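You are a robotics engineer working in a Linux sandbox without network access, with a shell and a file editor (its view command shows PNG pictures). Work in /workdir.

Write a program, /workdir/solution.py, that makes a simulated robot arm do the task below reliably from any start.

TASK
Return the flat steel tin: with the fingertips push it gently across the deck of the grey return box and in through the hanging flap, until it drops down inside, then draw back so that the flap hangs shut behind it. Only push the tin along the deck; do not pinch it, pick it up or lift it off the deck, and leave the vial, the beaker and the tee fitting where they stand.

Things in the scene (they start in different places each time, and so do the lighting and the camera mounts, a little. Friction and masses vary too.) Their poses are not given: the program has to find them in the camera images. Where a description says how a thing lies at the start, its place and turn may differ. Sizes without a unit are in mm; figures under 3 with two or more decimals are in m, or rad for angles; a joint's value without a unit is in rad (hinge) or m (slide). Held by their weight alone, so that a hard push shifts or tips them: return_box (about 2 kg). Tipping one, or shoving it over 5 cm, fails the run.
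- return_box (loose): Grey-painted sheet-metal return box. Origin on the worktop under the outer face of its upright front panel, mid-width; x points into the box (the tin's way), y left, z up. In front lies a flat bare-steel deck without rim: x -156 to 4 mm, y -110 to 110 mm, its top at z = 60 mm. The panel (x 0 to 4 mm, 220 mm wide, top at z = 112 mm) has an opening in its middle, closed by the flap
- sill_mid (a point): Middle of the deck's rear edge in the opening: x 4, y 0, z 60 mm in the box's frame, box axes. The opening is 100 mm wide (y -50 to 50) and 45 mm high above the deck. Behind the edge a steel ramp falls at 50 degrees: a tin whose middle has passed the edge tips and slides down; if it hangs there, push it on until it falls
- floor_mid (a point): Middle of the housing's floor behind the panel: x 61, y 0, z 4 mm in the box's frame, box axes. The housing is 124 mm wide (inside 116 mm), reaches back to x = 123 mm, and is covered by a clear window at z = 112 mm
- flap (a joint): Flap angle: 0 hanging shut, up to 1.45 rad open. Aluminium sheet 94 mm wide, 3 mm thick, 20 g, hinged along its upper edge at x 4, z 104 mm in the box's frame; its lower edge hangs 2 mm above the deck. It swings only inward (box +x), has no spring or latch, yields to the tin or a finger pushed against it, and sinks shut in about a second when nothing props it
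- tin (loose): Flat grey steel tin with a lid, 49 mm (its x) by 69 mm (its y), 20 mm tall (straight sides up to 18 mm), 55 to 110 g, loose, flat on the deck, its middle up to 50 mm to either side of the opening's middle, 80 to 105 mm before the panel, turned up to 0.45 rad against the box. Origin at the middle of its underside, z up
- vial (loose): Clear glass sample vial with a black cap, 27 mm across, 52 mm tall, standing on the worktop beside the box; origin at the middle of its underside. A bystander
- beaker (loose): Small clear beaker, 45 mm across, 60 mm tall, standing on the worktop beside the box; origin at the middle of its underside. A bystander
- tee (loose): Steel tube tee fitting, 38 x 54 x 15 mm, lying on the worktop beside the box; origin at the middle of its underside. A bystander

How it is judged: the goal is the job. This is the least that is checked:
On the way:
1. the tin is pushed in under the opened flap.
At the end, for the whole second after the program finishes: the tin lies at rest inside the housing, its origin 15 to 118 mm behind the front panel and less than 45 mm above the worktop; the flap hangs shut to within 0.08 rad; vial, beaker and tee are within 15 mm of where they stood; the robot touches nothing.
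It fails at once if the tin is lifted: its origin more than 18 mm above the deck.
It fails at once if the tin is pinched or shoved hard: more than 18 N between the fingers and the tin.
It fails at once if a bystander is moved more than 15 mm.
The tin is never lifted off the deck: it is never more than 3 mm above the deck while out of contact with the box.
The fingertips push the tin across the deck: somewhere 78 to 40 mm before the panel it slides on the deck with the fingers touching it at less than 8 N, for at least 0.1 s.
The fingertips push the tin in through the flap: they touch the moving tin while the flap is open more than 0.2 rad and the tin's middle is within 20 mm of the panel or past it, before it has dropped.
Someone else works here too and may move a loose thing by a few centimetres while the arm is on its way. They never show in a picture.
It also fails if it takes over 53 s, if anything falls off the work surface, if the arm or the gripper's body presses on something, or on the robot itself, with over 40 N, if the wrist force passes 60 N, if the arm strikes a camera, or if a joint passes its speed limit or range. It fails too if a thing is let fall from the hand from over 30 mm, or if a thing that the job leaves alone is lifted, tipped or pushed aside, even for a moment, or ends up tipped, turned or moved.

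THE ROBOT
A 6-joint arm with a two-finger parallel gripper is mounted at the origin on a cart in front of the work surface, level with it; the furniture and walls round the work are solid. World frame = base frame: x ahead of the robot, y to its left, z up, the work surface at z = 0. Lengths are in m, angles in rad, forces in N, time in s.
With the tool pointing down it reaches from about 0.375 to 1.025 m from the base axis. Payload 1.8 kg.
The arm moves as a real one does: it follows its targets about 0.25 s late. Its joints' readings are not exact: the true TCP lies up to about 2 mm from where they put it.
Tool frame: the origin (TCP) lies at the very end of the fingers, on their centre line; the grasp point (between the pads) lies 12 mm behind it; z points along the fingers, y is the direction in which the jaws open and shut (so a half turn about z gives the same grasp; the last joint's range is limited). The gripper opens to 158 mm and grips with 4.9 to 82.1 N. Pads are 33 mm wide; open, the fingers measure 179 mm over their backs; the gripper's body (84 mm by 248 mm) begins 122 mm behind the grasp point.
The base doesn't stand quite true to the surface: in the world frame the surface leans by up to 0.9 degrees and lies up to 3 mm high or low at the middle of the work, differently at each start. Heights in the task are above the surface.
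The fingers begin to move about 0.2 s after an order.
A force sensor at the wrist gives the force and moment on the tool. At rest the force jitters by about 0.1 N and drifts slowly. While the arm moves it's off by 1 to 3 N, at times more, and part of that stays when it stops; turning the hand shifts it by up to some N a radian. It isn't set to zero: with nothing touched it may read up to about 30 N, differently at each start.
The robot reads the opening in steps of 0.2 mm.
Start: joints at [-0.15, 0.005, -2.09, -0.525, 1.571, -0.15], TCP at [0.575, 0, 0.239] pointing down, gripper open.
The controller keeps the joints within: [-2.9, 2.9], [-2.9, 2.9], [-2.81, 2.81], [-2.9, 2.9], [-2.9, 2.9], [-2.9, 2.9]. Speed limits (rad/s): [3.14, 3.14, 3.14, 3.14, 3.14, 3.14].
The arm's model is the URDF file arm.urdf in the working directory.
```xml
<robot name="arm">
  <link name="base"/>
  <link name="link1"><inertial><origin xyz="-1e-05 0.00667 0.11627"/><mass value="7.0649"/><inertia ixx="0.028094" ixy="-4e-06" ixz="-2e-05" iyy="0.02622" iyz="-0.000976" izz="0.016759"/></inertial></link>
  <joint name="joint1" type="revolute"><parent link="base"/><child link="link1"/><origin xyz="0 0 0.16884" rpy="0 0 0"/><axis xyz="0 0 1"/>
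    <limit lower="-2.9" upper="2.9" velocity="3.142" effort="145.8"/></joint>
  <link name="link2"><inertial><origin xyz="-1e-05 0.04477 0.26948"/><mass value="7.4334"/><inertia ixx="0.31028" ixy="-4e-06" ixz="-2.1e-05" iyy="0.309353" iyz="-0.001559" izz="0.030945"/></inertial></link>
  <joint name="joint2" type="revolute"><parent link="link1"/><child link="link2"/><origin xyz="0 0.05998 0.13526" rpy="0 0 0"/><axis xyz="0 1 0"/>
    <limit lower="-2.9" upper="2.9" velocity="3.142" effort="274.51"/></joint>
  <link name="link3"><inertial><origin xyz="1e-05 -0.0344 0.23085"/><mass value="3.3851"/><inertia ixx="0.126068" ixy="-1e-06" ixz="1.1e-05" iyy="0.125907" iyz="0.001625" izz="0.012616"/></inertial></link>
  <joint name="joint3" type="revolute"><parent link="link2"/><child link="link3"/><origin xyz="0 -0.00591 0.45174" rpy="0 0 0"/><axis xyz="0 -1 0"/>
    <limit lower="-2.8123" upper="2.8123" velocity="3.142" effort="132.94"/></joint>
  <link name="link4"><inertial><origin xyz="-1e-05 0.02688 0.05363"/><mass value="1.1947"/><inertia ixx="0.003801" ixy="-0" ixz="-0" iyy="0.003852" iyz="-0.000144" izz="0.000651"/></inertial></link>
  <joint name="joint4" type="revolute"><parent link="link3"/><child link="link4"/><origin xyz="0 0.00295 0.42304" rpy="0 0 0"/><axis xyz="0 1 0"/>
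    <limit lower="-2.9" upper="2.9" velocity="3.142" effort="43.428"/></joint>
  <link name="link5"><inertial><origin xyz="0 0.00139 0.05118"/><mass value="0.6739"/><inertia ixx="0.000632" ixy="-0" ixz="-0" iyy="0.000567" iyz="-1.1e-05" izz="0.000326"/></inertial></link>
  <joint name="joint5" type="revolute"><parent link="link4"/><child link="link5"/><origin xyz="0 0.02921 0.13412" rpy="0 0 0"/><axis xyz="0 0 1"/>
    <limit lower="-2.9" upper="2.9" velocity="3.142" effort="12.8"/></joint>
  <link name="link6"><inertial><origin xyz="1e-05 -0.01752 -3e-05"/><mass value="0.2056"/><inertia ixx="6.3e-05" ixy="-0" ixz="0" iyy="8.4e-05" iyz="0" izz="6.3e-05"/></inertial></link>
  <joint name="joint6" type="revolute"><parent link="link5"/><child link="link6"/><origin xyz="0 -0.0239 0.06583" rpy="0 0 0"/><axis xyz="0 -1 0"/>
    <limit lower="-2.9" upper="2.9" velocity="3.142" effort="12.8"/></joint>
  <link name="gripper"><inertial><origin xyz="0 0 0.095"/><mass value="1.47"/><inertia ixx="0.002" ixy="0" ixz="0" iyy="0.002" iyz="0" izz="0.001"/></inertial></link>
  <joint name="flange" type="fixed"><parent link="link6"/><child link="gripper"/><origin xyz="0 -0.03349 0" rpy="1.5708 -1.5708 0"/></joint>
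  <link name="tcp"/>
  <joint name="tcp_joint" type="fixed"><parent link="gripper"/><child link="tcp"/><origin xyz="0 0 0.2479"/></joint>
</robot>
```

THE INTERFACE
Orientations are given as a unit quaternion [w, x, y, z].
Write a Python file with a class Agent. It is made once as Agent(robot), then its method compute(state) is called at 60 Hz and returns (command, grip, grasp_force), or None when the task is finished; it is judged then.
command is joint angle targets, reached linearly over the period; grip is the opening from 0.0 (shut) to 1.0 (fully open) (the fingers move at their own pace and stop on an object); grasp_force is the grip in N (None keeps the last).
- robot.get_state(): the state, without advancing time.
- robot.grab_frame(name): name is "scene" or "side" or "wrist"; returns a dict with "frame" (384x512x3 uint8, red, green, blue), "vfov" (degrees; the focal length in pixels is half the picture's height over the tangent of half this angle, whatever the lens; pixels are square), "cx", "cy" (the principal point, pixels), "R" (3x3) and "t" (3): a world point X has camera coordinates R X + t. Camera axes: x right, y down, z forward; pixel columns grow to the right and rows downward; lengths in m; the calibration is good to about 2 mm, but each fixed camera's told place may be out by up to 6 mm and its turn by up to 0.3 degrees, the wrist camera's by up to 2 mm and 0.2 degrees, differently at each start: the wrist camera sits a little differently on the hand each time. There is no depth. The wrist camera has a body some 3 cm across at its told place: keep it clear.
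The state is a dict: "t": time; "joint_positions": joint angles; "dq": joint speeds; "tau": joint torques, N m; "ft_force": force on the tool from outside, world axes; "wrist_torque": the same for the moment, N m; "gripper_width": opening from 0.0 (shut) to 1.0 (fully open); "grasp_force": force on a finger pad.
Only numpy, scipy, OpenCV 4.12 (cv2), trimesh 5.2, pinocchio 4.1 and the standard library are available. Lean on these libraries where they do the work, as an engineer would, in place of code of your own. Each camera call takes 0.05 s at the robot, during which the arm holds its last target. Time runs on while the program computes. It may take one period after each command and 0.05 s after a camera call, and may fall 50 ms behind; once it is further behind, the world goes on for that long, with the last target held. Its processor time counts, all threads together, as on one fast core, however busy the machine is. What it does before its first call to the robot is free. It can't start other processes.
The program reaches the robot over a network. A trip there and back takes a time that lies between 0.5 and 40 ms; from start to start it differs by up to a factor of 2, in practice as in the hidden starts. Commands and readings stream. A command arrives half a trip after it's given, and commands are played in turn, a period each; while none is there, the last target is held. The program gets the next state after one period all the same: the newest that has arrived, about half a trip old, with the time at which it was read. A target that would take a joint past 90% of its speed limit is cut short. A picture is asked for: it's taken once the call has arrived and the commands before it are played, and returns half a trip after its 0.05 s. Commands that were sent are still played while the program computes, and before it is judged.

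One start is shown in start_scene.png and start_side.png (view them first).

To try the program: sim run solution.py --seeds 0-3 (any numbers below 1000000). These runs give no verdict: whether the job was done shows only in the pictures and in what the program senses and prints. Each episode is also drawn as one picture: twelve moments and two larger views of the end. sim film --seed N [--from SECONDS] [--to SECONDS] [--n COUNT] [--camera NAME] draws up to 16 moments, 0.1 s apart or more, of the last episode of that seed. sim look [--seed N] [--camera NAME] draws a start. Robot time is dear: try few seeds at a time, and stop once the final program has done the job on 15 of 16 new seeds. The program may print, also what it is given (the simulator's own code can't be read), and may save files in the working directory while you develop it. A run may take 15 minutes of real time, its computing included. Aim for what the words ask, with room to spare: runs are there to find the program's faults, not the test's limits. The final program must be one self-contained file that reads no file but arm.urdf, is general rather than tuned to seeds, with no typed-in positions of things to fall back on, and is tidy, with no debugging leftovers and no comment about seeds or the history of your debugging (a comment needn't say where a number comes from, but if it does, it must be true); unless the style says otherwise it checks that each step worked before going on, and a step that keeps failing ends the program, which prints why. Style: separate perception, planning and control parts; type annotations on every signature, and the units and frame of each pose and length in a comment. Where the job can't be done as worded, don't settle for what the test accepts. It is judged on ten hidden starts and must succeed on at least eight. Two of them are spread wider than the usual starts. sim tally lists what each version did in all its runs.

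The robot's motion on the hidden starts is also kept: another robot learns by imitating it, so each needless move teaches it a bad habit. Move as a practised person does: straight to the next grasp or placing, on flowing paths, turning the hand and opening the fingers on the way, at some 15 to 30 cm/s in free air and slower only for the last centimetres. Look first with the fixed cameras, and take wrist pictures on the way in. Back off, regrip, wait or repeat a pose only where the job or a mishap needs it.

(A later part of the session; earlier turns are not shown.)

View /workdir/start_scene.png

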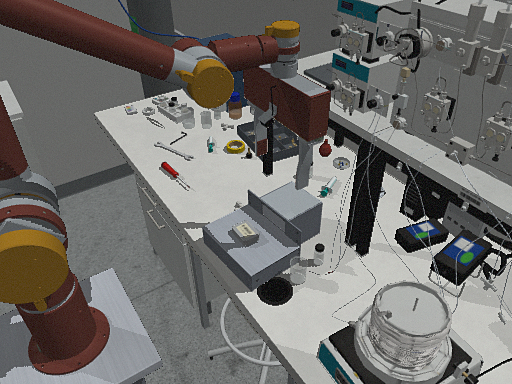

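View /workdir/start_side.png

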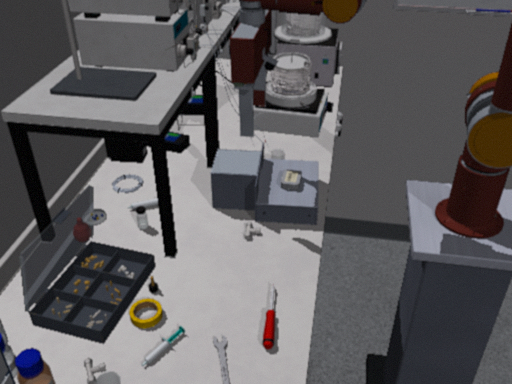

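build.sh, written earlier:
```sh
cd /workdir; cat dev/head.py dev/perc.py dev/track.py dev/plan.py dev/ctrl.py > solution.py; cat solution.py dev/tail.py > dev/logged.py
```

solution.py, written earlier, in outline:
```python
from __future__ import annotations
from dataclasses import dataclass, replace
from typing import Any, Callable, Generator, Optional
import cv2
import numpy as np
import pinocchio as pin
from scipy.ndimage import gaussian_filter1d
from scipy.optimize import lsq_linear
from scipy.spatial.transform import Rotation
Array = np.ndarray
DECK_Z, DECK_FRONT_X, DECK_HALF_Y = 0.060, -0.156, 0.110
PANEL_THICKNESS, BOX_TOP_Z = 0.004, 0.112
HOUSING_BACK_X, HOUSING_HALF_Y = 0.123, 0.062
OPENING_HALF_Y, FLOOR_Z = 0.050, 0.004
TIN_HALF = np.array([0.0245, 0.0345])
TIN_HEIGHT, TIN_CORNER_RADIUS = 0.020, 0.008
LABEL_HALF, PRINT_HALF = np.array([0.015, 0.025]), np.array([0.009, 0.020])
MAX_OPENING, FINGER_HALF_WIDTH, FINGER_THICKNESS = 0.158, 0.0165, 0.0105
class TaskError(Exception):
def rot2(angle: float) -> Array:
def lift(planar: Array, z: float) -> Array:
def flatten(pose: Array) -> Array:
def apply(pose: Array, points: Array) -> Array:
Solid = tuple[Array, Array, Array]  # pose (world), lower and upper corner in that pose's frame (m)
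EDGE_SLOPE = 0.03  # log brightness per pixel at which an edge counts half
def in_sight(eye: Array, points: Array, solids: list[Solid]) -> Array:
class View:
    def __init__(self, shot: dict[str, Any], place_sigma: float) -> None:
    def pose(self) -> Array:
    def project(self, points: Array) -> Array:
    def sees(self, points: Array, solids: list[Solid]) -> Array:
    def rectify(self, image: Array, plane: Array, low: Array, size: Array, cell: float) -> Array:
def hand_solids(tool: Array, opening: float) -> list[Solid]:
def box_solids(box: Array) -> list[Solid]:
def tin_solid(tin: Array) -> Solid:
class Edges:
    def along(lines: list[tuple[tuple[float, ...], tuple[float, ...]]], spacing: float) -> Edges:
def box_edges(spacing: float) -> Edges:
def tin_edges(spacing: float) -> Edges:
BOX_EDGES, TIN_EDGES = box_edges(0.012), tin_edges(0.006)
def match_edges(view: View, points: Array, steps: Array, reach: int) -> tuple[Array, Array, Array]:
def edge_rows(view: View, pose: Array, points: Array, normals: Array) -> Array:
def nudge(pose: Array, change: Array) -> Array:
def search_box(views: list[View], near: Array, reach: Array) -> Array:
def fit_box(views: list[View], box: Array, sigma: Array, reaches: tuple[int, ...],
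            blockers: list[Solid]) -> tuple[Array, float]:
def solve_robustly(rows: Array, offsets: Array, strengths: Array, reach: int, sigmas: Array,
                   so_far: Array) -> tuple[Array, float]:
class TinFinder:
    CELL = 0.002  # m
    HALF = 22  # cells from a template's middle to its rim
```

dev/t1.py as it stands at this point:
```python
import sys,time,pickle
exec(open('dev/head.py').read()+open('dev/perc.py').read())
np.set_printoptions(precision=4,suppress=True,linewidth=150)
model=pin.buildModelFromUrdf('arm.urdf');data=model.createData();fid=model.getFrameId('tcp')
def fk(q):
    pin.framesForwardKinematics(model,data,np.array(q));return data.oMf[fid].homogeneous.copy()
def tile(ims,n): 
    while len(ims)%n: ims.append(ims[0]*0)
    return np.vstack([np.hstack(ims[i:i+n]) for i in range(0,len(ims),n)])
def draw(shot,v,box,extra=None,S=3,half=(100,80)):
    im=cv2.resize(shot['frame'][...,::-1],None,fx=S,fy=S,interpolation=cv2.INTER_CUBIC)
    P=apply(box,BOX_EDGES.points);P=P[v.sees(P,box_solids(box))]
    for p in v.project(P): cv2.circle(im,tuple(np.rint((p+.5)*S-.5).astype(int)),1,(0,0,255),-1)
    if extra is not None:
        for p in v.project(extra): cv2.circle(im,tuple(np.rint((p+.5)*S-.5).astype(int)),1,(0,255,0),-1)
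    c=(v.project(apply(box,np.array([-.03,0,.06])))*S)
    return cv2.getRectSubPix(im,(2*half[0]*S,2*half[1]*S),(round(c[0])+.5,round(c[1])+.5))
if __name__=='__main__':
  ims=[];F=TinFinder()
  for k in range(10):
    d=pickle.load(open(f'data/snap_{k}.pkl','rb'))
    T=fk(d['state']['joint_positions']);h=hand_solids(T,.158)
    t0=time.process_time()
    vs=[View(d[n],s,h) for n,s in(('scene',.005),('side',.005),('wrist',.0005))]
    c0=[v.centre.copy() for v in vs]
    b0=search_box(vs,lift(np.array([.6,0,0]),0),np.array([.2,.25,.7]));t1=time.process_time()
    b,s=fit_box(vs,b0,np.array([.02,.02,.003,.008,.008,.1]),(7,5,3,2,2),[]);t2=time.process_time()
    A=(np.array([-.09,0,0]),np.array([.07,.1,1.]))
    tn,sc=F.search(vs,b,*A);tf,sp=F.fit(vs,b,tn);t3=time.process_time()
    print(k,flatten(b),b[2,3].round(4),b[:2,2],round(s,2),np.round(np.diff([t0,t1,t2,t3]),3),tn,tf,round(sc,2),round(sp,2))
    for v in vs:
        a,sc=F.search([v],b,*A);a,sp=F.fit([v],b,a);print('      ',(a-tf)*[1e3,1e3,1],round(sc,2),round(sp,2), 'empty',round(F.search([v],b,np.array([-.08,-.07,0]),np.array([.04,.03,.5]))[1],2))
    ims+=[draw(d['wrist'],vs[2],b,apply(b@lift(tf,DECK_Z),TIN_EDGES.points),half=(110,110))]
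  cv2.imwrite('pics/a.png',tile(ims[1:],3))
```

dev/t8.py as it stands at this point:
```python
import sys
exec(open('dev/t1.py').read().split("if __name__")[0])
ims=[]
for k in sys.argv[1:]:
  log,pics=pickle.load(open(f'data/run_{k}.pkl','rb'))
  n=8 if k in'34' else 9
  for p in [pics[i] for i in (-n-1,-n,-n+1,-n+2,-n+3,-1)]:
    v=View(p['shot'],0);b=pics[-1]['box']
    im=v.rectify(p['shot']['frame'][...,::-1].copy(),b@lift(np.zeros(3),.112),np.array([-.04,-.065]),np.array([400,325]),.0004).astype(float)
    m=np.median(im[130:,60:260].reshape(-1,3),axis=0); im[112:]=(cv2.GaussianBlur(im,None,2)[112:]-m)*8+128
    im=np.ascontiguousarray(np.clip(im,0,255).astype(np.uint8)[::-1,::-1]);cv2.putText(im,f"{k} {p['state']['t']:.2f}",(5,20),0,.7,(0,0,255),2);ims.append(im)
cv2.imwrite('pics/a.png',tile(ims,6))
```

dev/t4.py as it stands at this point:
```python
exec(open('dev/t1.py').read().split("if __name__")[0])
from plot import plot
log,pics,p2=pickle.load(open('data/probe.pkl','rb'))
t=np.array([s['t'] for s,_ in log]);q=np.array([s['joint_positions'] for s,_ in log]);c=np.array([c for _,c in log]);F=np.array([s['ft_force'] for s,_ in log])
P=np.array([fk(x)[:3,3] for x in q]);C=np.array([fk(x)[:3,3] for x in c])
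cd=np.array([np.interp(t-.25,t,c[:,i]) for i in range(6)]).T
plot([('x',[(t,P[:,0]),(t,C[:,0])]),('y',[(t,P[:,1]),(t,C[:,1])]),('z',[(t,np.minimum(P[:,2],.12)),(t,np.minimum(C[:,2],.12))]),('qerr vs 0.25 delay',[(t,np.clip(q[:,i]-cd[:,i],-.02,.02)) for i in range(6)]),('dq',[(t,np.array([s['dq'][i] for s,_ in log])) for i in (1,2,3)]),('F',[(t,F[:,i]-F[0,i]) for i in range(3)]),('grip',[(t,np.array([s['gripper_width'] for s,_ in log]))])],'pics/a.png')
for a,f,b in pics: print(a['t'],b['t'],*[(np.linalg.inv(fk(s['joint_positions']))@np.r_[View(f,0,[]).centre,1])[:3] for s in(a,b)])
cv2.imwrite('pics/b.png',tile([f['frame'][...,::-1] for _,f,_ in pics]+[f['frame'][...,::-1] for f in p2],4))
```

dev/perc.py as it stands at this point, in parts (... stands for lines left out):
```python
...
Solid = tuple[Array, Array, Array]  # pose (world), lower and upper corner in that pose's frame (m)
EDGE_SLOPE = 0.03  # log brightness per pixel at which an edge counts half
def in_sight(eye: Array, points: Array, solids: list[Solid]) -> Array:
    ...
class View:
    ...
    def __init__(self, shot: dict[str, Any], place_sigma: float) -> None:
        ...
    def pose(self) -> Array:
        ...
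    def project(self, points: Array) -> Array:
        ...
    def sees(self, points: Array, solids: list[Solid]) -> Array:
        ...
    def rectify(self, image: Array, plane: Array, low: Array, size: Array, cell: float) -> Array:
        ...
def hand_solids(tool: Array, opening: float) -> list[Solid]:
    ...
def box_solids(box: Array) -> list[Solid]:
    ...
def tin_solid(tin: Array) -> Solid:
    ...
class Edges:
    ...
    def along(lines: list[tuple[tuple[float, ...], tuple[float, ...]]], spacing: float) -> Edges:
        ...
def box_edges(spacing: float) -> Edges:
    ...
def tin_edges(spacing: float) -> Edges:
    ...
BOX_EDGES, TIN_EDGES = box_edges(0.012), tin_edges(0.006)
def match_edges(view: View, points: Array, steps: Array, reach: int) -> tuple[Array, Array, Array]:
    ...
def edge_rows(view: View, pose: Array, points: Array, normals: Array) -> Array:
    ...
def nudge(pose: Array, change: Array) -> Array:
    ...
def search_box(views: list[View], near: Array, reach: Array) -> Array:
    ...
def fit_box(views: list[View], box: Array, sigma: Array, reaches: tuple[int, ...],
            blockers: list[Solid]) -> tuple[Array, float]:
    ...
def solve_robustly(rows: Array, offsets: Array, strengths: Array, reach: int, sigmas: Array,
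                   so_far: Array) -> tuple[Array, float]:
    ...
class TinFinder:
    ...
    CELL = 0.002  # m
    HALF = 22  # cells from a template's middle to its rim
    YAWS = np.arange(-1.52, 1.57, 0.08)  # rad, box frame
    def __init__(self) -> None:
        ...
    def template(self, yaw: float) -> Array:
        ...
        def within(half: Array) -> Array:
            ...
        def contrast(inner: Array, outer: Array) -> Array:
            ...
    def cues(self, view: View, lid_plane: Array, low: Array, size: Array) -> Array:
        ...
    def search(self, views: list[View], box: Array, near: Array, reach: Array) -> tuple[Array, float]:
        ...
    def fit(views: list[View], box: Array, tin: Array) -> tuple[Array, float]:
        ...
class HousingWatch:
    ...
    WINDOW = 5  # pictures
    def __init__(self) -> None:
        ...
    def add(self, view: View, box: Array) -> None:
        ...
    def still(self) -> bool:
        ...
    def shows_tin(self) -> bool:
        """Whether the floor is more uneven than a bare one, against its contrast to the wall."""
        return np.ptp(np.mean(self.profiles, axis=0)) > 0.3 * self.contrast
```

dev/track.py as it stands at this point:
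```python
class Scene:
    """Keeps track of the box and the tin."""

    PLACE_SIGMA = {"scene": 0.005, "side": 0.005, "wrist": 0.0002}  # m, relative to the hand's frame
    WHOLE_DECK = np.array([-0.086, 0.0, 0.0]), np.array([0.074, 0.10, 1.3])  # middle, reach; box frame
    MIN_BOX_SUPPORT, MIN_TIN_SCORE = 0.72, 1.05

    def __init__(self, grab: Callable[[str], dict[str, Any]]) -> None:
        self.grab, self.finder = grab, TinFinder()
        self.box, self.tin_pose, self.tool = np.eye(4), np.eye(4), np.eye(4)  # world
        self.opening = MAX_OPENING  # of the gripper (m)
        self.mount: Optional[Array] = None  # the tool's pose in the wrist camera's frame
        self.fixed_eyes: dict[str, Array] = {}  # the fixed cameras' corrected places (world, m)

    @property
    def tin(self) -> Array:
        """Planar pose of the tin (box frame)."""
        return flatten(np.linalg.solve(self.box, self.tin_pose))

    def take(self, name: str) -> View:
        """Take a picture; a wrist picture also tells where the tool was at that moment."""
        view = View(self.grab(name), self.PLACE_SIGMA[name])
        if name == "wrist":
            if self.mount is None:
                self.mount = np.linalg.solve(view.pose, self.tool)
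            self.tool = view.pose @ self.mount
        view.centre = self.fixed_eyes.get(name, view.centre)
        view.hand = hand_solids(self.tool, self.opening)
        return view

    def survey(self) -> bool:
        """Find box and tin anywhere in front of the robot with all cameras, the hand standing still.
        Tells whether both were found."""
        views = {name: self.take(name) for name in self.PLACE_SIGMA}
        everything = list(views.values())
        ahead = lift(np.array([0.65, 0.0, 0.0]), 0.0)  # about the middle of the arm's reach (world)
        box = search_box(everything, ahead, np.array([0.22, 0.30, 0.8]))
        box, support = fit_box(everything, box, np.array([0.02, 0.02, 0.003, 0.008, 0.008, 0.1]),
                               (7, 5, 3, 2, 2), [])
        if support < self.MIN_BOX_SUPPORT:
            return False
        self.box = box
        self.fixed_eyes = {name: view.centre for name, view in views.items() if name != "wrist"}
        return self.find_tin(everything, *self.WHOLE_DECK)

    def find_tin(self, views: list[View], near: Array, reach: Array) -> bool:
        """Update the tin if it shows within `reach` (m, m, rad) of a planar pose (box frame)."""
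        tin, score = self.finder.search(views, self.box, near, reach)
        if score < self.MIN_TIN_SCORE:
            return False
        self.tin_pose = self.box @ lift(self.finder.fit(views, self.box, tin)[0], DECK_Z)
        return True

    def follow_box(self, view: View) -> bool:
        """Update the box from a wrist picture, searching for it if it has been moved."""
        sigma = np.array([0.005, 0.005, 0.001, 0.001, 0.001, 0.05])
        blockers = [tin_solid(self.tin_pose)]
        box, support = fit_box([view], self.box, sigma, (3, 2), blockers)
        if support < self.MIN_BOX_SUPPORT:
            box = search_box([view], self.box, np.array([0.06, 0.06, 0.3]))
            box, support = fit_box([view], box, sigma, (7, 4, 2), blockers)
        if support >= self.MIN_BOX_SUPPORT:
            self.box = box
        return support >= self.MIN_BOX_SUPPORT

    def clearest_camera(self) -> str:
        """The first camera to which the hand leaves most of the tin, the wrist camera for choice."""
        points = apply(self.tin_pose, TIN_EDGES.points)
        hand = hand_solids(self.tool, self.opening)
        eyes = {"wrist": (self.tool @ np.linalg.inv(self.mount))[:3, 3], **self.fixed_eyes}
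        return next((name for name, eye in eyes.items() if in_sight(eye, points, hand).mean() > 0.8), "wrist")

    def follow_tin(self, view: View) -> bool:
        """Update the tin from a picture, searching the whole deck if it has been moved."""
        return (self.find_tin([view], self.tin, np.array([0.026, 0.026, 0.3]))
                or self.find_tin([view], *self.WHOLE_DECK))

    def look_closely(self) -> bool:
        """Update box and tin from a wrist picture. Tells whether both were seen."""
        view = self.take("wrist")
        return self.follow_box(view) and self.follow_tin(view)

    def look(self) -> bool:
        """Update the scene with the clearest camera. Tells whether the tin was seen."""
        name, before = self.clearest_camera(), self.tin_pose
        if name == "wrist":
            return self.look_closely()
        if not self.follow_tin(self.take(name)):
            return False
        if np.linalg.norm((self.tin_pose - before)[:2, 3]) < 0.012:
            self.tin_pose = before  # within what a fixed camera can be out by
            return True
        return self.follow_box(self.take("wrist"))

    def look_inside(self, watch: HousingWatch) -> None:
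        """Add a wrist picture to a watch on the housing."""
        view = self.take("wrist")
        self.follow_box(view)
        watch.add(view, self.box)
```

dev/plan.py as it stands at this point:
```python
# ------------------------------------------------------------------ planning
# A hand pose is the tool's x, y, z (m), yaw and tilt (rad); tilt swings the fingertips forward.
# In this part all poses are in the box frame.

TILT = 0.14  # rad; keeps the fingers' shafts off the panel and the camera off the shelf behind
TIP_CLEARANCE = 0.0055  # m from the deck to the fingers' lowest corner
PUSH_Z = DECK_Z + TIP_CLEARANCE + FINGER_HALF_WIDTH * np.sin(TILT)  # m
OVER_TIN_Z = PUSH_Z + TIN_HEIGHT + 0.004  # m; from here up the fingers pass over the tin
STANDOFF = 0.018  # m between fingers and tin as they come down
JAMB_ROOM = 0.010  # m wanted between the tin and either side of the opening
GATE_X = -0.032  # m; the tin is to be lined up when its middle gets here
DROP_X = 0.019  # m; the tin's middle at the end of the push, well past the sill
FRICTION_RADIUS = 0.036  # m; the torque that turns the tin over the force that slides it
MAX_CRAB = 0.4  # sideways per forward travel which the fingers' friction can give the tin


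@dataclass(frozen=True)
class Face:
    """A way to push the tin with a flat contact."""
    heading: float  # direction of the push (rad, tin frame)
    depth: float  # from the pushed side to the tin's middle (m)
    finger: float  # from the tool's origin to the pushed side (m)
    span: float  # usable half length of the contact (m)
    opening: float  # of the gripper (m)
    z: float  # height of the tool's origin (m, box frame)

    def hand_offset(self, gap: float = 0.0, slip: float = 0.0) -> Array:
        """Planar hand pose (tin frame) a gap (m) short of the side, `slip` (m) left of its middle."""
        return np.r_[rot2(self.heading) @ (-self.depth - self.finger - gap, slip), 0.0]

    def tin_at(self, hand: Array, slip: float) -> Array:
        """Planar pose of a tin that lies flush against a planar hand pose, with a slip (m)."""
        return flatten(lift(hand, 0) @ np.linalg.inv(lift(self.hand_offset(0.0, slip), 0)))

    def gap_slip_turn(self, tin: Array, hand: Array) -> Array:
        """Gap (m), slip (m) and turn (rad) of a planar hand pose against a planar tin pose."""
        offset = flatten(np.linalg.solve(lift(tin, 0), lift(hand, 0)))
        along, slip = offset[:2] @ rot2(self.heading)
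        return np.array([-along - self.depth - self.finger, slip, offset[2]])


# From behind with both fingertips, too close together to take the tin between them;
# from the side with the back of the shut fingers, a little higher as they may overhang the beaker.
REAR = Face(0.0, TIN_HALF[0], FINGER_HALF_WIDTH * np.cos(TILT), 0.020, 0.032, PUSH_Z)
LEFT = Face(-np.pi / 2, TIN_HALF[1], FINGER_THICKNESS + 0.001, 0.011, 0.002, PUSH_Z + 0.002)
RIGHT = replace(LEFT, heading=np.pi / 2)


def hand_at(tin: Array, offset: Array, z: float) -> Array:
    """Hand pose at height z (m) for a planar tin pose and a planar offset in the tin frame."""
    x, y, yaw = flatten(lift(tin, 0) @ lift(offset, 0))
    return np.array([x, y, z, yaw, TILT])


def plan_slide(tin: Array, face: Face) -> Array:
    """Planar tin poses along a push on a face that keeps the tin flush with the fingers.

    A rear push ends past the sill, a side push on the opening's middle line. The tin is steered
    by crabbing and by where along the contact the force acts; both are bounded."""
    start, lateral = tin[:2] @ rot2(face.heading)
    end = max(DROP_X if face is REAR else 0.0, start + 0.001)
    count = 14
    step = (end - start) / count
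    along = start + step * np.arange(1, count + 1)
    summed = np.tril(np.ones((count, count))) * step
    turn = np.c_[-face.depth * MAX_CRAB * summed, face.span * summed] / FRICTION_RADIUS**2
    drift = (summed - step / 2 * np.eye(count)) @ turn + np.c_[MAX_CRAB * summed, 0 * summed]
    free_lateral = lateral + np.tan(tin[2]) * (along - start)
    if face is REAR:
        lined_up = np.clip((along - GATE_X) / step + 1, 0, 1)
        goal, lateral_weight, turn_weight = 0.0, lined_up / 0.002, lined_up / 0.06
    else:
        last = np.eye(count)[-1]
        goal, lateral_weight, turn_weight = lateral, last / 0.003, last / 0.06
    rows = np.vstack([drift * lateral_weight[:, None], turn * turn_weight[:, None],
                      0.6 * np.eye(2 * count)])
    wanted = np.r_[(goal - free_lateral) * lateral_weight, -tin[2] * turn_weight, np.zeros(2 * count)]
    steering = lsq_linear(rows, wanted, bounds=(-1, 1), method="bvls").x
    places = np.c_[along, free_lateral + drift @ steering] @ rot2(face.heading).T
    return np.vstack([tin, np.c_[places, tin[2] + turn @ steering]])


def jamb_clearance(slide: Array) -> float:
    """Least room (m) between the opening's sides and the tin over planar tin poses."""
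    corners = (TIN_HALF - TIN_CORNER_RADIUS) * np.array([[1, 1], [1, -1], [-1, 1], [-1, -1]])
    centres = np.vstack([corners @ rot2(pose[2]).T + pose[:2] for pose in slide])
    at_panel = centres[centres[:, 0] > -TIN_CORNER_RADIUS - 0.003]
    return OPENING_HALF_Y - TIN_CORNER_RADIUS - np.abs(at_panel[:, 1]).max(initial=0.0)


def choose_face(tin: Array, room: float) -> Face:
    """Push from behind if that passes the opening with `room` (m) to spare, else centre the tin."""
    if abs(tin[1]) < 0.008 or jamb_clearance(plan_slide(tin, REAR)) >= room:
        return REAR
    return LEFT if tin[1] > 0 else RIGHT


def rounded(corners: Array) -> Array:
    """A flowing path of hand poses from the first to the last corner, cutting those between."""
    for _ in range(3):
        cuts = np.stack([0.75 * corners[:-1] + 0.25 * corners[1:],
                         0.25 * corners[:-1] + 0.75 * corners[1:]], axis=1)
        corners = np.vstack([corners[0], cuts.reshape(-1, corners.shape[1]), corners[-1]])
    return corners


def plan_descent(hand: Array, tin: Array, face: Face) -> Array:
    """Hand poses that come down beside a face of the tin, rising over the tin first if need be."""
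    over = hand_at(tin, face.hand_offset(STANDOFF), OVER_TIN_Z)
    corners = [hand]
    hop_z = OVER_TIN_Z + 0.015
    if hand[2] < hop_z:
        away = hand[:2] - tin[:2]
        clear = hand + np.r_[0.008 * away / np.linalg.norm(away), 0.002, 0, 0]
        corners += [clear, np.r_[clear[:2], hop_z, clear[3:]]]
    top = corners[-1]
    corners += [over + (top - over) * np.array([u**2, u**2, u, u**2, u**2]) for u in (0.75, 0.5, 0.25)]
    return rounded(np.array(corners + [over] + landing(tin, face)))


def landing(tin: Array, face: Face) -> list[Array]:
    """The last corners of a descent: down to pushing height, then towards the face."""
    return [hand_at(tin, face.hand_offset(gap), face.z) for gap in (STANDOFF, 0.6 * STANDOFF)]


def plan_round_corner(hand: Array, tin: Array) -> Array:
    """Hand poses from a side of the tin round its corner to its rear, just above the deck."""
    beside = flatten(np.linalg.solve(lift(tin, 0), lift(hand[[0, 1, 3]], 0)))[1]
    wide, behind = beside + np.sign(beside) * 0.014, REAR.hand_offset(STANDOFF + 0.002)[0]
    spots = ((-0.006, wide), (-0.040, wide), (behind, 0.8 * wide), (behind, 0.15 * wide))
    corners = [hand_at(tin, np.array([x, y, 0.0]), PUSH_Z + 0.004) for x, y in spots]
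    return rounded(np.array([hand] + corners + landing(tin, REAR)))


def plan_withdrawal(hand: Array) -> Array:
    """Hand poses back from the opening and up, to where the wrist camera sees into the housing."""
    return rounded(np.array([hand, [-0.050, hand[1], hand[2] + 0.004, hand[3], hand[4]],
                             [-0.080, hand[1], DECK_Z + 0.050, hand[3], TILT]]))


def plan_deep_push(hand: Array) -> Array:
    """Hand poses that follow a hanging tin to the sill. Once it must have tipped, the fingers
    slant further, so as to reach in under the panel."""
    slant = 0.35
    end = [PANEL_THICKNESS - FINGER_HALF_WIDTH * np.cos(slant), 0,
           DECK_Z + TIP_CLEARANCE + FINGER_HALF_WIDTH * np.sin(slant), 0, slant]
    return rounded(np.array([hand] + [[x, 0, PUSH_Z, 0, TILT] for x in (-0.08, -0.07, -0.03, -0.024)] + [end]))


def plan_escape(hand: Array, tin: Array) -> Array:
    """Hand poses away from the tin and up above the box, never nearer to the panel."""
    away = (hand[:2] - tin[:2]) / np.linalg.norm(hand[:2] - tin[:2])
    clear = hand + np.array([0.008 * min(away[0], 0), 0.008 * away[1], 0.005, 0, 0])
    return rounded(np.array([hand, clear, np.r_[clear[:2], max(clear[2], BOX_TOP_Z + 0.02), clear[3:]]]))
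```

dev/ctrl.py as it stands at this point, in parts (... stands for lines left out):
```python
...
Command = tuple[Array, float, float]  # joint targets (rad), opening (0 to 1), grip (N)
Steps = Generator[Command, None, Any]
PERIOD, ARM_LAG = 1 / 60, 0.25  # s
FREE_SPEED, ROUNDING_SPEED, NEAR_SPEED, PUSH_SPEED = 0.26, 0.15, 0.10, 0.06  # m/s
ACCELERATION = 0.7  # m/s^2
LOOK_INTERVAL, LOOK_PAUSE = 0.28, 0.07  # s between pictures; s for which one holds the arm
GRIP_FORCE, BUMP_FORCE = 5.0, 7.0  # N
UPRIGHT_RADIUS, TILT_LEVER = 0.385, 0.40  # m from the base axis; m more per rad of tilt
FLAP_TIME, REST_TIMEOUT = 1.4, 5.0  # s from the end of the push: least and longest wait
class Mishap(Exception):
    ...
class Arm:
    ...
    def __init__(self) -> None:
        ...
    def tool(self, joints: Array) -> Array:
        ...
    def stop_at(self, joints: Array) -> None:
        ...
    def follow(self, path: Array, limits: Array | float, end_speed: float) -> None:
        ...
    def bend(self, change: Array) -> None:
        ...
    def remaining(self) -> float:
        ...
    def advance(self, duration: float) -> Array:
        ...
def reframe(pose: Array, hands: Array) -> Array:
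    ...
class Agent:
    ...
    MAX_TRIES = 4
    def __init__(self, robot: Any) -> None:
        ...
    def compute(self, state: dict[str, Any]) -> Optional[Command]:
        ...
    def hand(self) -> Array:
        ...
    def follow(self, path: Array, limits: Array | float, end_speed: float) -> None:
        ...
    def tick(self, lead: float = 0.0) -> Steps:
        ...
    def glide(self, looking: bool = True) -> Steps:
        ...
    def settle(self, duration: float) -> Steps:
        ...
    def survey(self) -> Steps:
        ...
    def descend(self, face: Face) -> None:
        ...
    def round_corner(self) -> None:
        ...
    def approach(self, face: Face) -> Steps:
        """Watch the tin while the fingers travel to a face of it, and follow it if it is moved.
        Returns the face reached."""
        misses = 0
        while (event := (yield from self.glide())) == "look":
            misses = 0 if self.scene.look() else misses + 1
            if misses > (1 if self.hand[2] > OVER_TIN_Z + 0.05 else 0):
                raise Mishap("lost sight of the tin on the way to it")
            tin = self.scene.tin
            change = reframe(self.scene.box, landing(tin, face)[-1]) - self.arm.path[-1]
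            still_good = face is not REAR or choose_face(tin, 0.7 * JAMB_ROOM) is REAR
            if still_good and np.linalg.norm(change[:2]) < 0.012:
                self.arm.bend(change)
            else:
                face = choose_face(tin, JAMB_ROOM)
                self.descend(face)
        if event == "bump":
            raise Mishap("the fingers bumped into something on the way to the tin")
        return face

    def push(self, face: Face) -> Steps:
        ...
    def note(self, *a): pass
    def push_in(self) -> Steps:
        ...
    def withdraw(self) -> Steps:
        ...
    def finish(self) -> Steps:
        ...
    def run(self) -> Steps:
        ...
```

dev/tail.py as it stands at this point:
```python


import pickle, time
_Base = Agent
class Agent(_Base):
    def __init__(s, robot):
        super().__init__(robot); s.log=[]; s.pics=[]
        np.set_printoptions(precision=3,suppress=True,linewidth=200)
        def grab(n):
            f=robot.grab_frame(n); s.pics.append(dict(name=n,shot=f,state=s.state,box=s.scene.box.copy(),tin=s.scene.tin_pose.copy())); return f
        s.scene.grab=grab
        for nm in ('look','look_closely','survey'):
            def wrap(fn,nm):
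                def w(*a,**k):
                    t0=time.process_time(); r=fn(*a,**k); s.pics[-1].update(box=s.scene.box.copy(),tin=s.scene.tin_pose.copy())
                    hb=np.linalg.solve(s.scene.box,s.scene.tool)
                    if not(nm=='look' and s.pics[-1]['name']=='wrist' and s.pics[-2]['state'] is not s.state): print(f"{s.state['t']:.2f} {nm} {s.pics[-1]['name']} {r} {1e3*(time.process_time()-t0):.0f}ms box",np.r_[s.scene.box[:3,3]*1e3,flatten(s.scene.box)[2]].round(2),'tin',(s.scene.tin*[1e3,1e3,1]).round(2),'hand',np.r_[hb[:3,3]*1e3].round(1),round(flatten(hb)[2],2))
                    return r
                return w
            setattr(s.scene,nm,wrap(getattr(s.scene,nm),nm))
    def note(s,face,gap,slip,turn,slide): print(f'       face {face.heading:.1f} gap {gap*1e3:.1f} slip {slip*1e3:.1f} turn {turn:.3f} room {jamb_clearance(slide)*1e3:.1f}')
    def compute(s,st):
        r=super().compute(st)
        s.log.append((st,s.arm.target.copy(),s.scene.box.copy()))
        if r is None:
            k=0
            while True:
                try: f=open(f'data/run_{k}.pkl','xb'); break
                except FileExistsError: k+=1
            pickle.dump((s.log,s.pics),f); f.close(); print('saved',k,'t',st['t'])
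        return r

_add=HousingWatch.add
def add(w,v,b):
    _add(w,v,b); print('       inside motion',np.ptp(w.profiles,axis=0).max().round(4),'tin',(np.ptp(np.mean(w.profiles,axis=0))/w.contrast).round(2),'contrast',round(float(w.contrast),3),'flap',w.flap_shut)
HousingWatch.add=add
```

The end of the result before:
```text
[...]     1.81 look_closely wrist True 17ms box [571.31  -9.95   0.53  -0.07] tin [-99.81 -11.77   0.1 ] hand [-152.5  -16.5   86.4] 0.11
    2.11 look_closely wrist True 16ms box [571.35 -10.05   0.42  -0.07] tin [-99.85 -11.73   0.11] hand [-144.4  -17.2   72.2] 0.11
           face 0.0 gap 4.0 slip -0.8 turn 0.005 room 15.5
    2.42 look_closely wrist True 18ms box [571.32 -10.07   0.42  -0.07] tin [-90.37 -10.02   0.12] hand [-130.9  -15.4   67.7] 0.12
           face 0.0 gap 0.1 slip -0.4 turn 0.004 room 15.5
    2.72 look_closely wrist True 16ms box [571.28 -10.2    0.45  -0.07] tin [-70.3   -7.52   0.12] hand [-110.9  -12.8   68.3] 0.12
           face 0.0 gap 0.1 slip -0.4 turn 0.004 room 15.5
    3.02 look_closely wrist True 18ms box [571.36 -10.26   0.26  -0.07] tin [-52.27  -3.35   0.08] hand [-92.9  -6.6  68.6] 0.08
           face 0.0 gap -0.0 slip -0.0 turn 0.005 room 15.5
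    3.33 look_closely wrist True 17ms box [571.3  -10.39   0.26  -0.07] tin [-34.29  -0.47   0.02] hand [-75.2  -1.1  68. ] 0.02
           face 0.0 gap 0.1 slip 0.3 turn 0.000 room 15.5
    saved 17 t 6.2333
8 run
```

```bash
cd /workdir; grep -E "^seed.*ran|Done|Stop|Back|hang" out1.txt; grep -B1 Done out1.txt | grep inside; cat > dev/t13.py <<'E'
import sys
exec(open('dev/t1.py').read().split("if __name__")[0])
ims=[]
for k,idx in ((15,(6,7,9)),(19,(7,8,10))):
  log,pics=pickle.load(open(f'data/run_{k}.pkl','rb'))
  for i in idx:
    p=pics[i];im=draw(p['shot'],View(p['shot'],0),p['box'],apply(p['tin'],TIN_EDGES.points),S=2,half=(165,150));ims.append(im)
cv2.imwrite('pics/a.png',tile(ims,3))
ims=[]
for k in range(12,20):
  log,pics=pickle.load(open(f'data/run_{k}.pkl','rb'))
  for p in (pics[2],pics[-1]):
    ims.append(View(p['shot'],0).rectify(p['shot']['frame'][...,::-1].copy(),pics[2]['box']@lift(np.zeros(3),.02),np.array([-.16,-.24]),np.array([300,480]),.001)[::-1,::-1])
cv2.imwrite('pics/b.png',tile(ims,4))
E
python dev/t13.py
```

View /workdir/pics/a.png

View /workdir/pics/b.png

```text
seed 10: ran (7.24 s, 0.23 s of it while the program computed)
    Done: the tin lies in the housing and the hand has drawn back.
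seed 11: ran (7.59 s, 0.23 s of it while the program computed)
    Done: the tin lies in the housing and the hand has drawn back.
seed 12: ran (7.74 s, 0.24 s of it while the program computed)
    Done: the tin lies in the housing and the hand has drawn back.
seed 13: ran (7.87 s, 0.22 s of it while the program computed)
    Done: the tin lies in the housing and the hand has drawn back.
seed 14: ran (6.69 s, 0.21 s of it while the program computed)
    Done: the tin lies in the housing and the hand has drawn back.
seed 15: ran (7.51 s, 0.22 s of it while the program computed)
    Done: the tin lies in the housing and the hand has drawn back.
seed 16: ran (8.31 s, 0.23 s of it while the program computed)
    Done: the tin lies in the housing and the hand has drawn back.
seed 17: ran (7.6 s, 0.23 s of it while the program computed)
    Done: the tin lies in the housing and the hand has drawn back.
           inside motion 0.0046 tin 0.35 contrast 0.106 flap True
           inside motion 0.0038 tin 0.39 contrast 0.111 flap True
           inside motion 0.0046 tin 0.52 contrast 0.145 flap True
           inside motion 0.0036 tin 0.4 contrast 0.068 flap True
           inside motion 0.0058 tin 0.36 contrast 0.072 flap True
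           inside motion 0.0059 tin 0.4 contrast 0.12 flap True
           inside motion 0.005 tin 0.8 contrast 0.077 flap True
           inside motion 0.0087 tin 1.04 contrast 0.079 flap True
```

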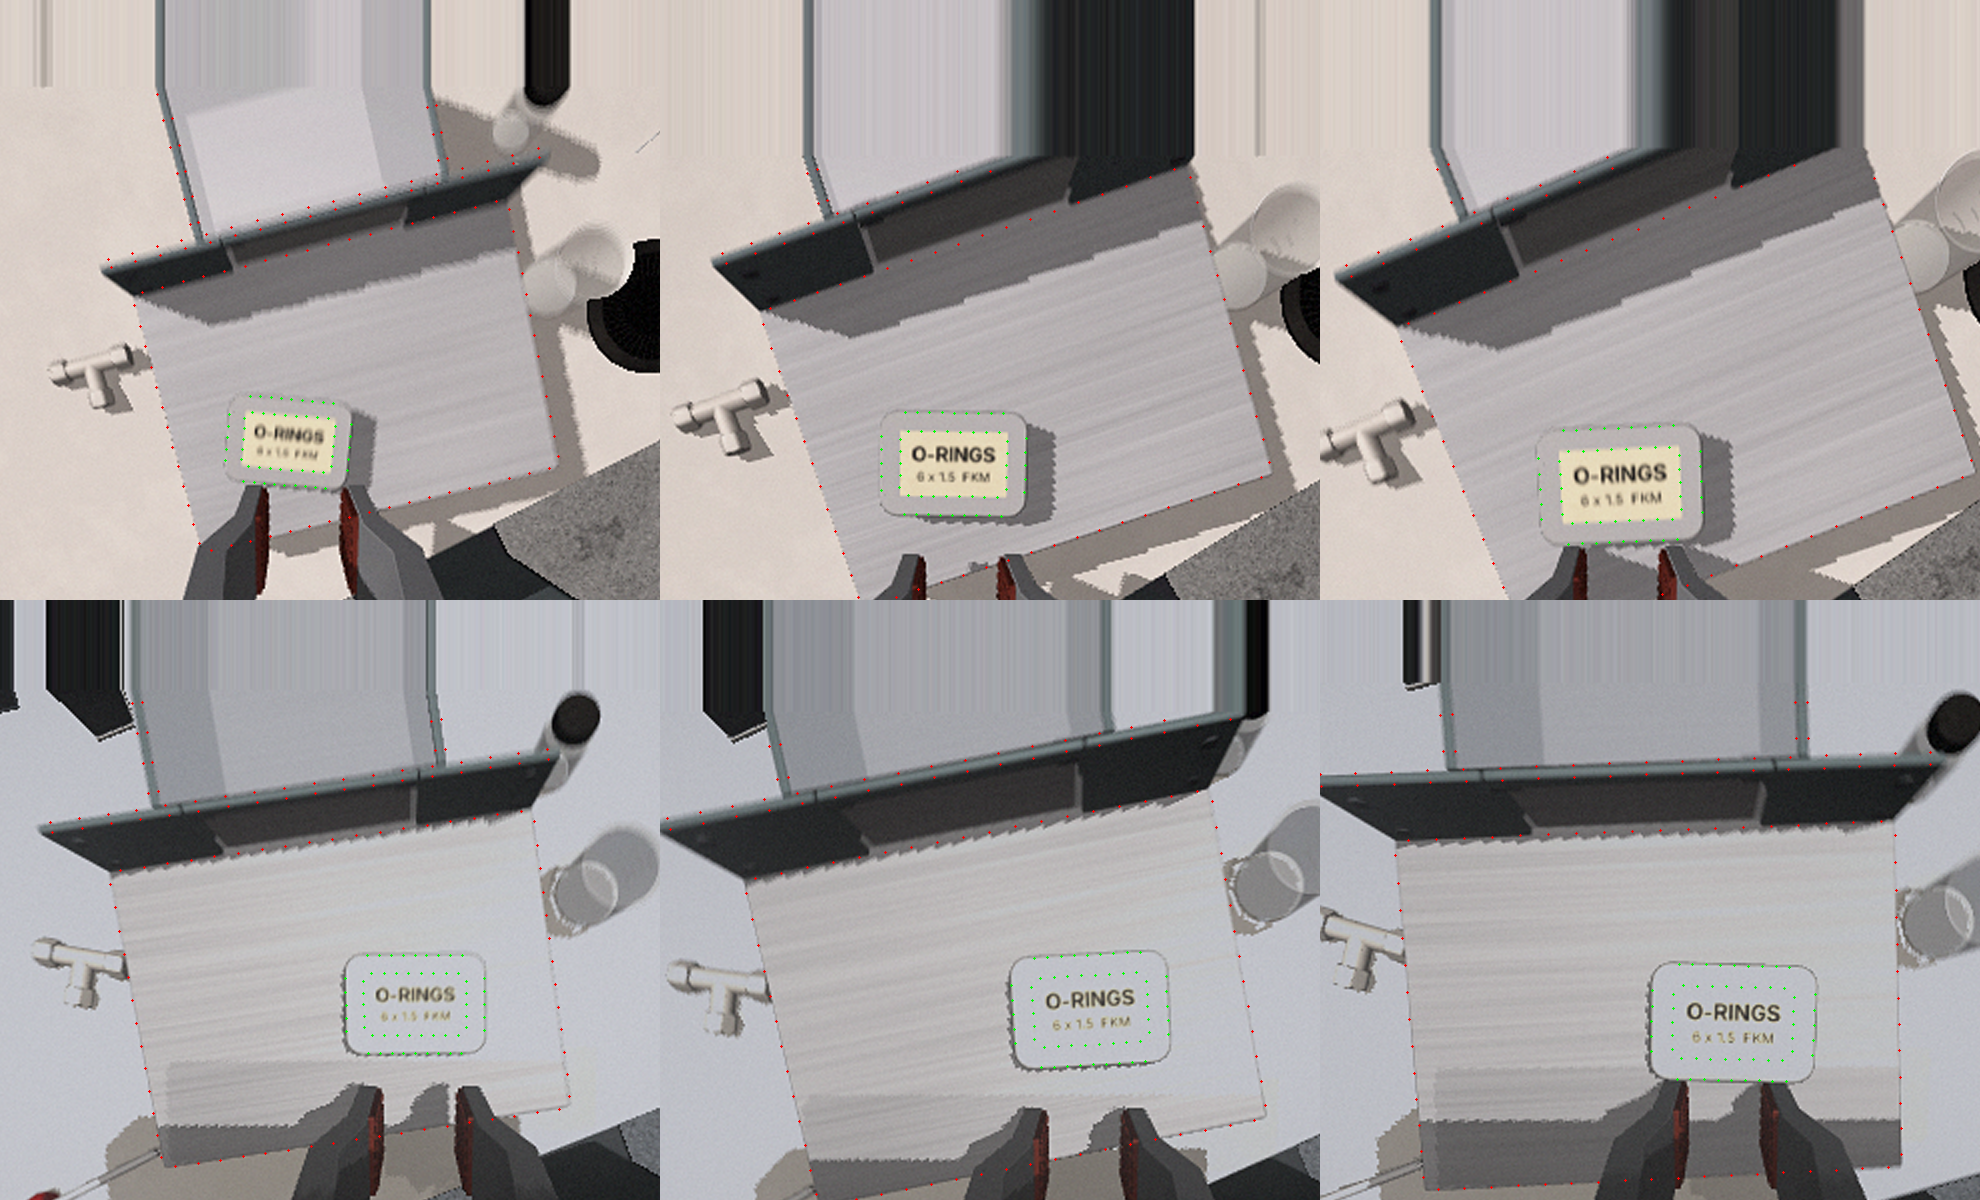

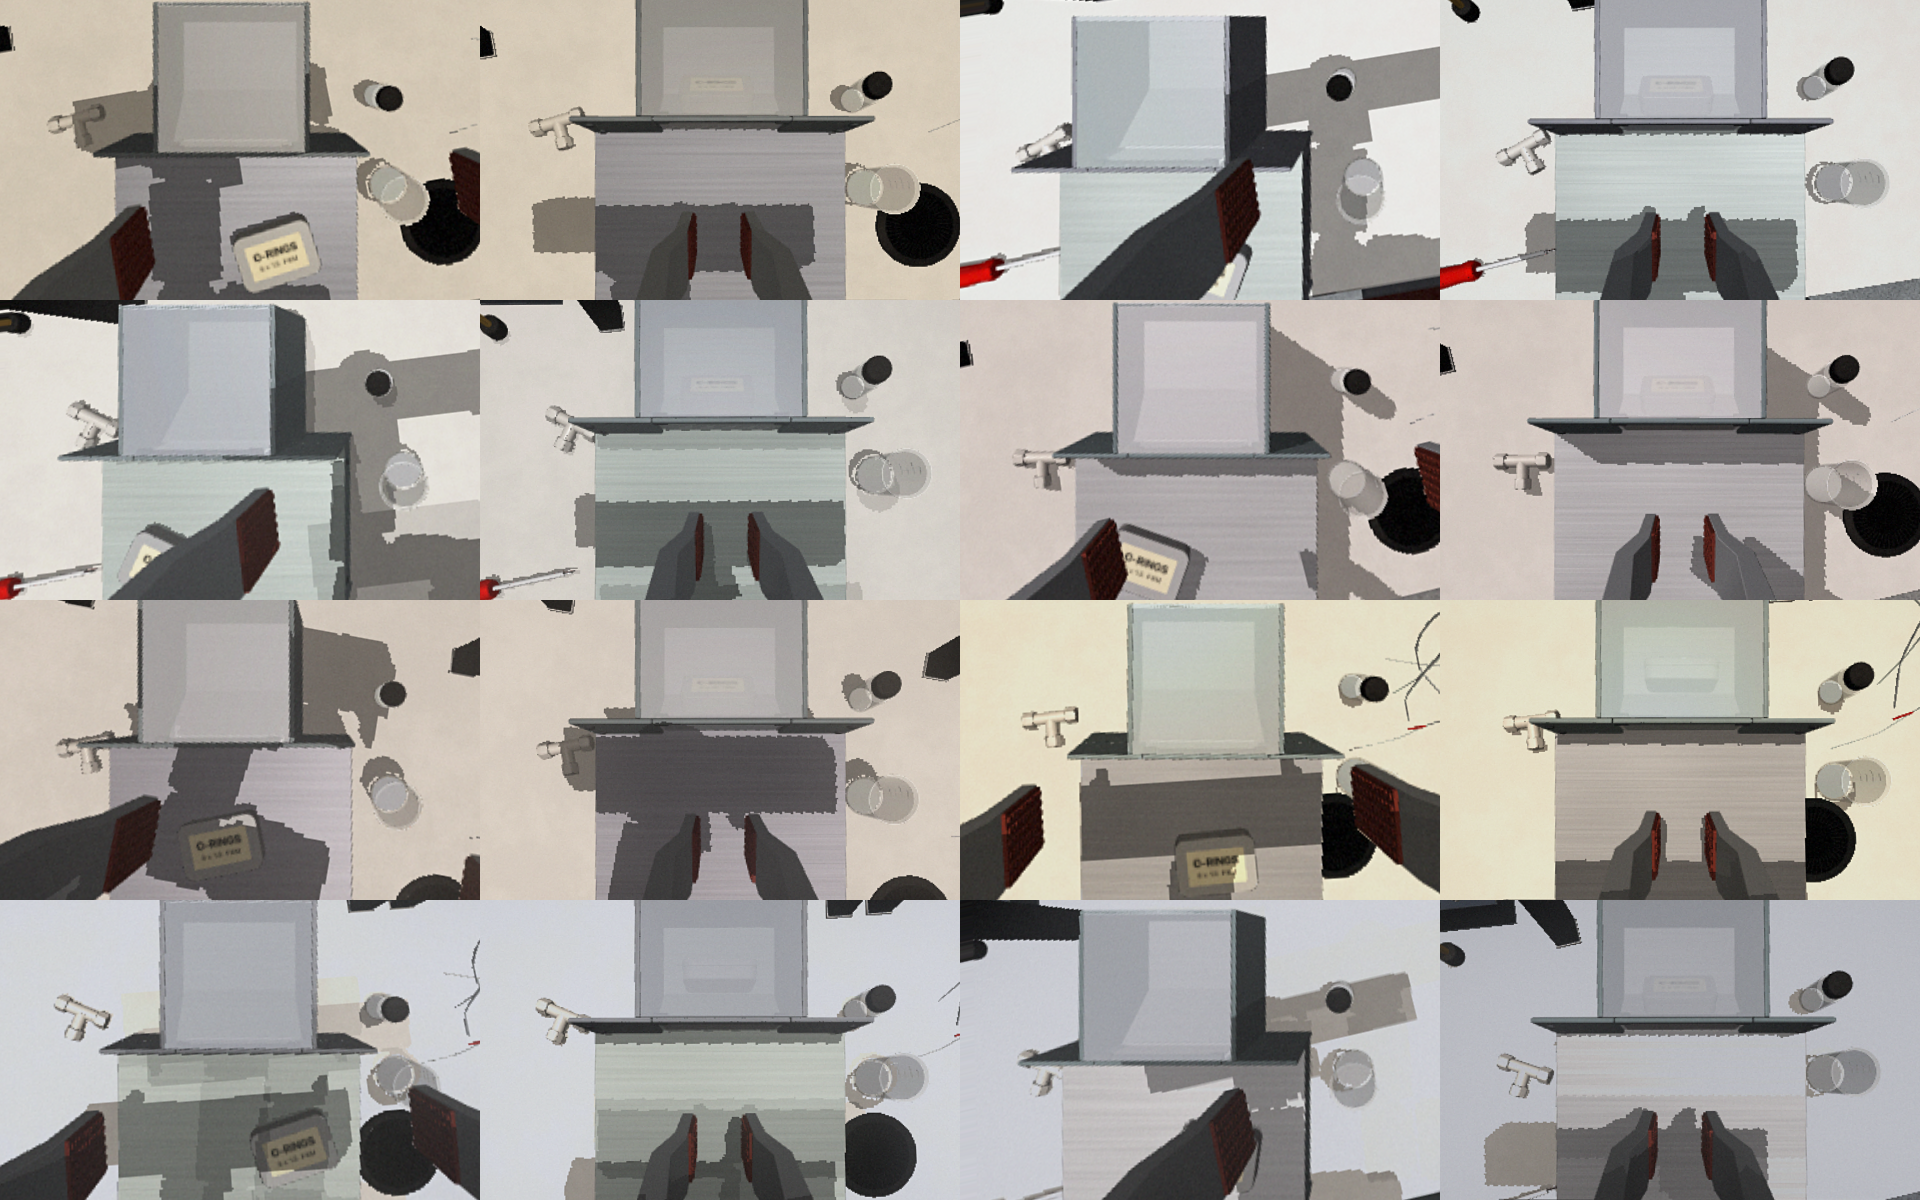

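```bash
cd /workdir; python - <<'E'
def cut(s,a,b,new):
    i=s.index(a); j=s.index(b,i) if b else len(s); return s[:i]+new+s[j:]
def rep(s,a,b):
    assert a in s,a; return s.replace(a,b)
s=open('dev/perc.py').read();s=rep(s,"> 0.3 * self.contrast","> 0.25 * self.contrast");open('dev/perc.py','w').write(s)
s=open('dev/track.py').read()
s=rep(s,"sigma = np.array([0.005, 0.005, 0.001, 0.001, 0.001, 0.05])","# Height and lean hardly change, so they are averaged over several pictures.\n        sigma = np.array([0.005, 0.005, 0.0002, 0.0007, 0.0007, 0.05])")
s=rep(s,"[0.22, 0.30, 0.8]","[0.22, 0.35, 0.8]")
s=cut(s,'    def follow_tin','    def look_closely','''    def follow_tin(self, view: View) -> bool:
        """Update the tin from a picture, searching the whole deck if it is not near its last pose."""
        before, reach = self.tin, np.array([0.032, 0.032, 0.35])
        if self.find_tin([view], before, reach) and np.all(np.abs(self.tin - before) < 0.8 * reach):
            return True
        return self.find_tin([view], *self.WHOLE_DECK)

''')
s=cut(s,'    def look(self)','    def look_inside','''    def look_from_afar(self, name: str) -> bool:
        """See with a fixed camera whether the tin has been moved, and if so the box with it.
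        Tells whether they were seen."""
        before = self.tin_pose
        if not self.follow_tin(self.take(name)):
            return False
        change = flatten(np.linalg.solve(before, self.tin_pose))
        if np.linalg.norm(change[:2]) < 0.012 and abs(change[2]) < 0.15:
            self.tin_pose = before  # within what a fixed camera can be out by
            return True
        return self.follow_box(self.take("wrist"))

    def look(self) -> bool:
        """Update the scene with the clearest camera, or failing that the next clearest.
        Tells whether the tin was seen."""
        return any(self.look_closely() if name == "wrist" else self.look_from_afar(name)
                   for name in self.cameras_by_sight()[:2])

''')
s=cut(s,'    def clearest_camera','    def follow_tin','''    def cameras_by_sight(self) -> list[str]:
        """The cameras by how much of the tin the hand leaves them; of clear ones the wrist's first."""
        points = apply(self.tin_pose, TIN_EDGES.points)
        hand = hand_solids(self.tool, self.opening)
        eyes = {"wrist": (self.tool @ np.linalg.inv(self.mount))[:3, 3], **self.fixed_eyes}
        return sorted(eyes, key=lambda name: -min(in_sight(eyes[name], points, hand).mean(), 0.8))

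''')
open('dev/track.py','w').write(s)
s=open('dev/plan.py').read()
s=rep(s,"TIP_CLEARANCE = 0.0055","TIP_CLEARANCE = 0.0065")
s=rep(s,"    hop_z = OVER_TIN_Z + 0.015\n    if hand[2] < hop_z:","    if hand[2] < HOP_Z:").replace("hop_z","HOP_Z")
s=rep(s,"STANDOFF =","HOP_Z = OVER_TIN_Z + 0.015  # m; the least height from which a descent starts\nSTANDOFF =")
s=rep(s,"np.linalg.norm(away), 0.002, 0, 0]","np.linalg.norm(away), 0.006, 0, 0]")
open('dev/plan.py','w').write(s)
s=open('dev/ctrl.py').read()
s=rep(s,'''                face = choose_face(tin, JAMB_ROOM)
                self.descend(face)
''','''                if self.hand[2] < HOP_Z:  # the arm is still higher than its target: keep it there
                    self.arm.stop_at(self.state["joint_positions"])
                face = choose_face(tin, JAMB_ROOM)
                self.descend(face)
''')
open('dev/ctrl.py','w').write(s)
s=open('dev/tail.py').read()
s=s.replace("('look','look_closely','survey')","('look_from_afar','look_closely','survey')")
open('dev/tail.py','w').write(s)
E
sh dev/build.sh; cat > dev/t14.py <<'E'
import sys;sys.path.insert(0,'.')
from solution import *
import pickle
a=Arm();F=TinFinder()
for k in map(int,sys.argv[1:]):
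  log,pics=pickle.load(open(f'data/run_{k}.pkl','rb'));o=[]
  sh={p['name']:p['shot'] for p in pics[:3]};S=Scene(lambda n:sh[n]);S.tool=a.tool(pics[0]['state']['joint_positions']);S.survey()
  for p in pics[3:]:
    tin=flatten(np.linalg.solve(p['box'],p['tin']))
    if tin[0]>-.02: break
    sh[p['name']]=p['shot'];S.tool=a.tool(p['state']['joint_positions']);S.opening=p['state']['gripper_width']*.158;v=S.take(p['name']);sup=0
    if p['name']=='wrist': S.box,sup=fit_box([v],S.box,np.array([0.005, 0.005, 0.0002, 0.0007, 0.0007, 0.05]),(3,2),[tin_solid(p['tin'])])
    t,sc=F.search([v],S.box,*S.WHOLE_DECK)
    o.append(f"{p['name'][0]}{sc:.2f}{'' if np.abs(t-tin)[:2].max()<.006 else '!'}"+(f"/{sup:.2f}/{apply(S.box,np.array([-.09,0,0]))[2]*1e3:.1f}" if sup else ''))
  print(k,*o)
E
python dev/t14.py 3 4 5 6 12 13 14 15 16 17 18 19
```

```text
3 w1.83/1.00/3.6 w1.83/0.94/3.6 w1.39/0.94/3.6 w1.44/0.94/3.5 w1.41/0.94/3.4 w1.33/0.94/3.3 w1.30/0.92/3.2 w1.43/0.94/3.1
4 w2.20/0.98/-3.4 w2.28/0.94/-3.4 s1.40 w1.88/0.93/-3.5 w1.71/0.91/-3.7 w1.66/0.91/-3.8 w1.54/0.92/-3.9 w1.89/0.92/-4.0 w1.60/0.92/-4.1 w1.72/0.92/-4.1 w1.90/0.92/-4.1
5 w2.39/0.93/1.6 s1.78 s1.29 s1.14 w2.06/0.93/1.5 w2.09/0.92/1.5 w1.76/0.92/1.5 w1.80/0.92/1.4 s1.24 w2.53/0.93/1.3 w2.49/0.91/1.3 w2.45/0.90/1.4 w2.42/0.92/1.4 w2.44/0.92/1.4 w2.56/0.92/1.4
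6 w2.16/0.99/-0.1 s1.62 s1.60 s1.77 s1.80 w1.67/0.97/-0.1 w1.56/0.94/-0.2 w1.53/0.93/-0.2 s1.73 w1.84/0.92/-0.2 w1.80/0.92/-0.2 w1.74/0.94/-0.2 w1.60/0.92/-0.2 w1.74/0.92/-0.2
12 w2.64/1.00/-0.0 w2.64/0.99/0.0 s1.50 w2.38/0.92/0.1 w2.43/0.90/0.1 w2.37/0.90/0.1 w2.22/0.90/0.2 w2.24/0.92/0.1 w2.24/0.92/0.1 w2.34/0.92/0.0 w2.42/0.92/-0.1
13 s1.76 s1.75 s1.65 s1.57 w1.56/1.00/0.6 w1.67/1.00/0.6 w1.59/0.99/0.5 w1.58/1.00/0.4 w1.66/1.00/0.3 w1.68/1.00/0.2 w1.62/1.00/0.2 w1.67/0.99/0.1
14 s1.83 s1.83 w2.19/0.99/0.6 s1.58 w1.99/0.93/0.6 w2.19/0.90/0.7 w2.18/0.88/0.7 w2.11/0.89/0.7 w2.11/0.90/0.8 w2.14/0.92/0.8 w2.21/0.92/0.8 w2.25/0.91/0.8 w2.17/0.90/0.8
15 s1.76 s1.76 s1.71 w2.22/0.83/-4.3 w2.38/0.76/-4.5 w2.34/0.95/-4.6 w2.28/0.84/-4.8 w2.29/0.89/-5.0 w2.34/0.95/-5.1 w2.41/0.92/-5.2 w2.50/0.92/-5.2 w2.47/0.92/-5.2
16 w2.17/0.99/-0.7 s1.47 w2.20/0.94/-0.7 w2.38/0.92/-0.7 w2.24/0.90/-0.7 w2.34/0.92/-0.8 w2.29/0.92/-0.8 w2.36/0.93/-0.9 w2.36/0.93/-1.0
17 w2.25/0.98/0.0 w2.69/0.99/0.0 s1.65 w2.22/0.93/0.1 w2.24/0.91/0.1 w2.22/0.95/0.1 w2.12/0.96/0.1 w1.98/0.94/0.1 w2.02/0.94/0.0 w2.20/0.94/0.0
18 w2.10/1.00/3.6 w1.86/0.99/3.6 w1.74/0.93/3.7 w1.37/0.92/3.7 w1.33/0.90/3.7 w1.33/0.91/3.7 w1.29/0.92/3.7 w1.34/0.93/3.7 w1.32/0.93/3.6 w1.33/0.92/3.6 w1.48/0.93/3.5
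19 s1.35 s1.27 s1.65 w1.17/0.88/-0.3 w1.27/0.84/-0.6 w1.29/0.85/-0.7 w1.25/0.89/-0.8 w1.22/0.89/-0.9 w1.21/0.91/-1.0 w1.24/0.90/-1.0 w1.27/0.88/-1.1
```

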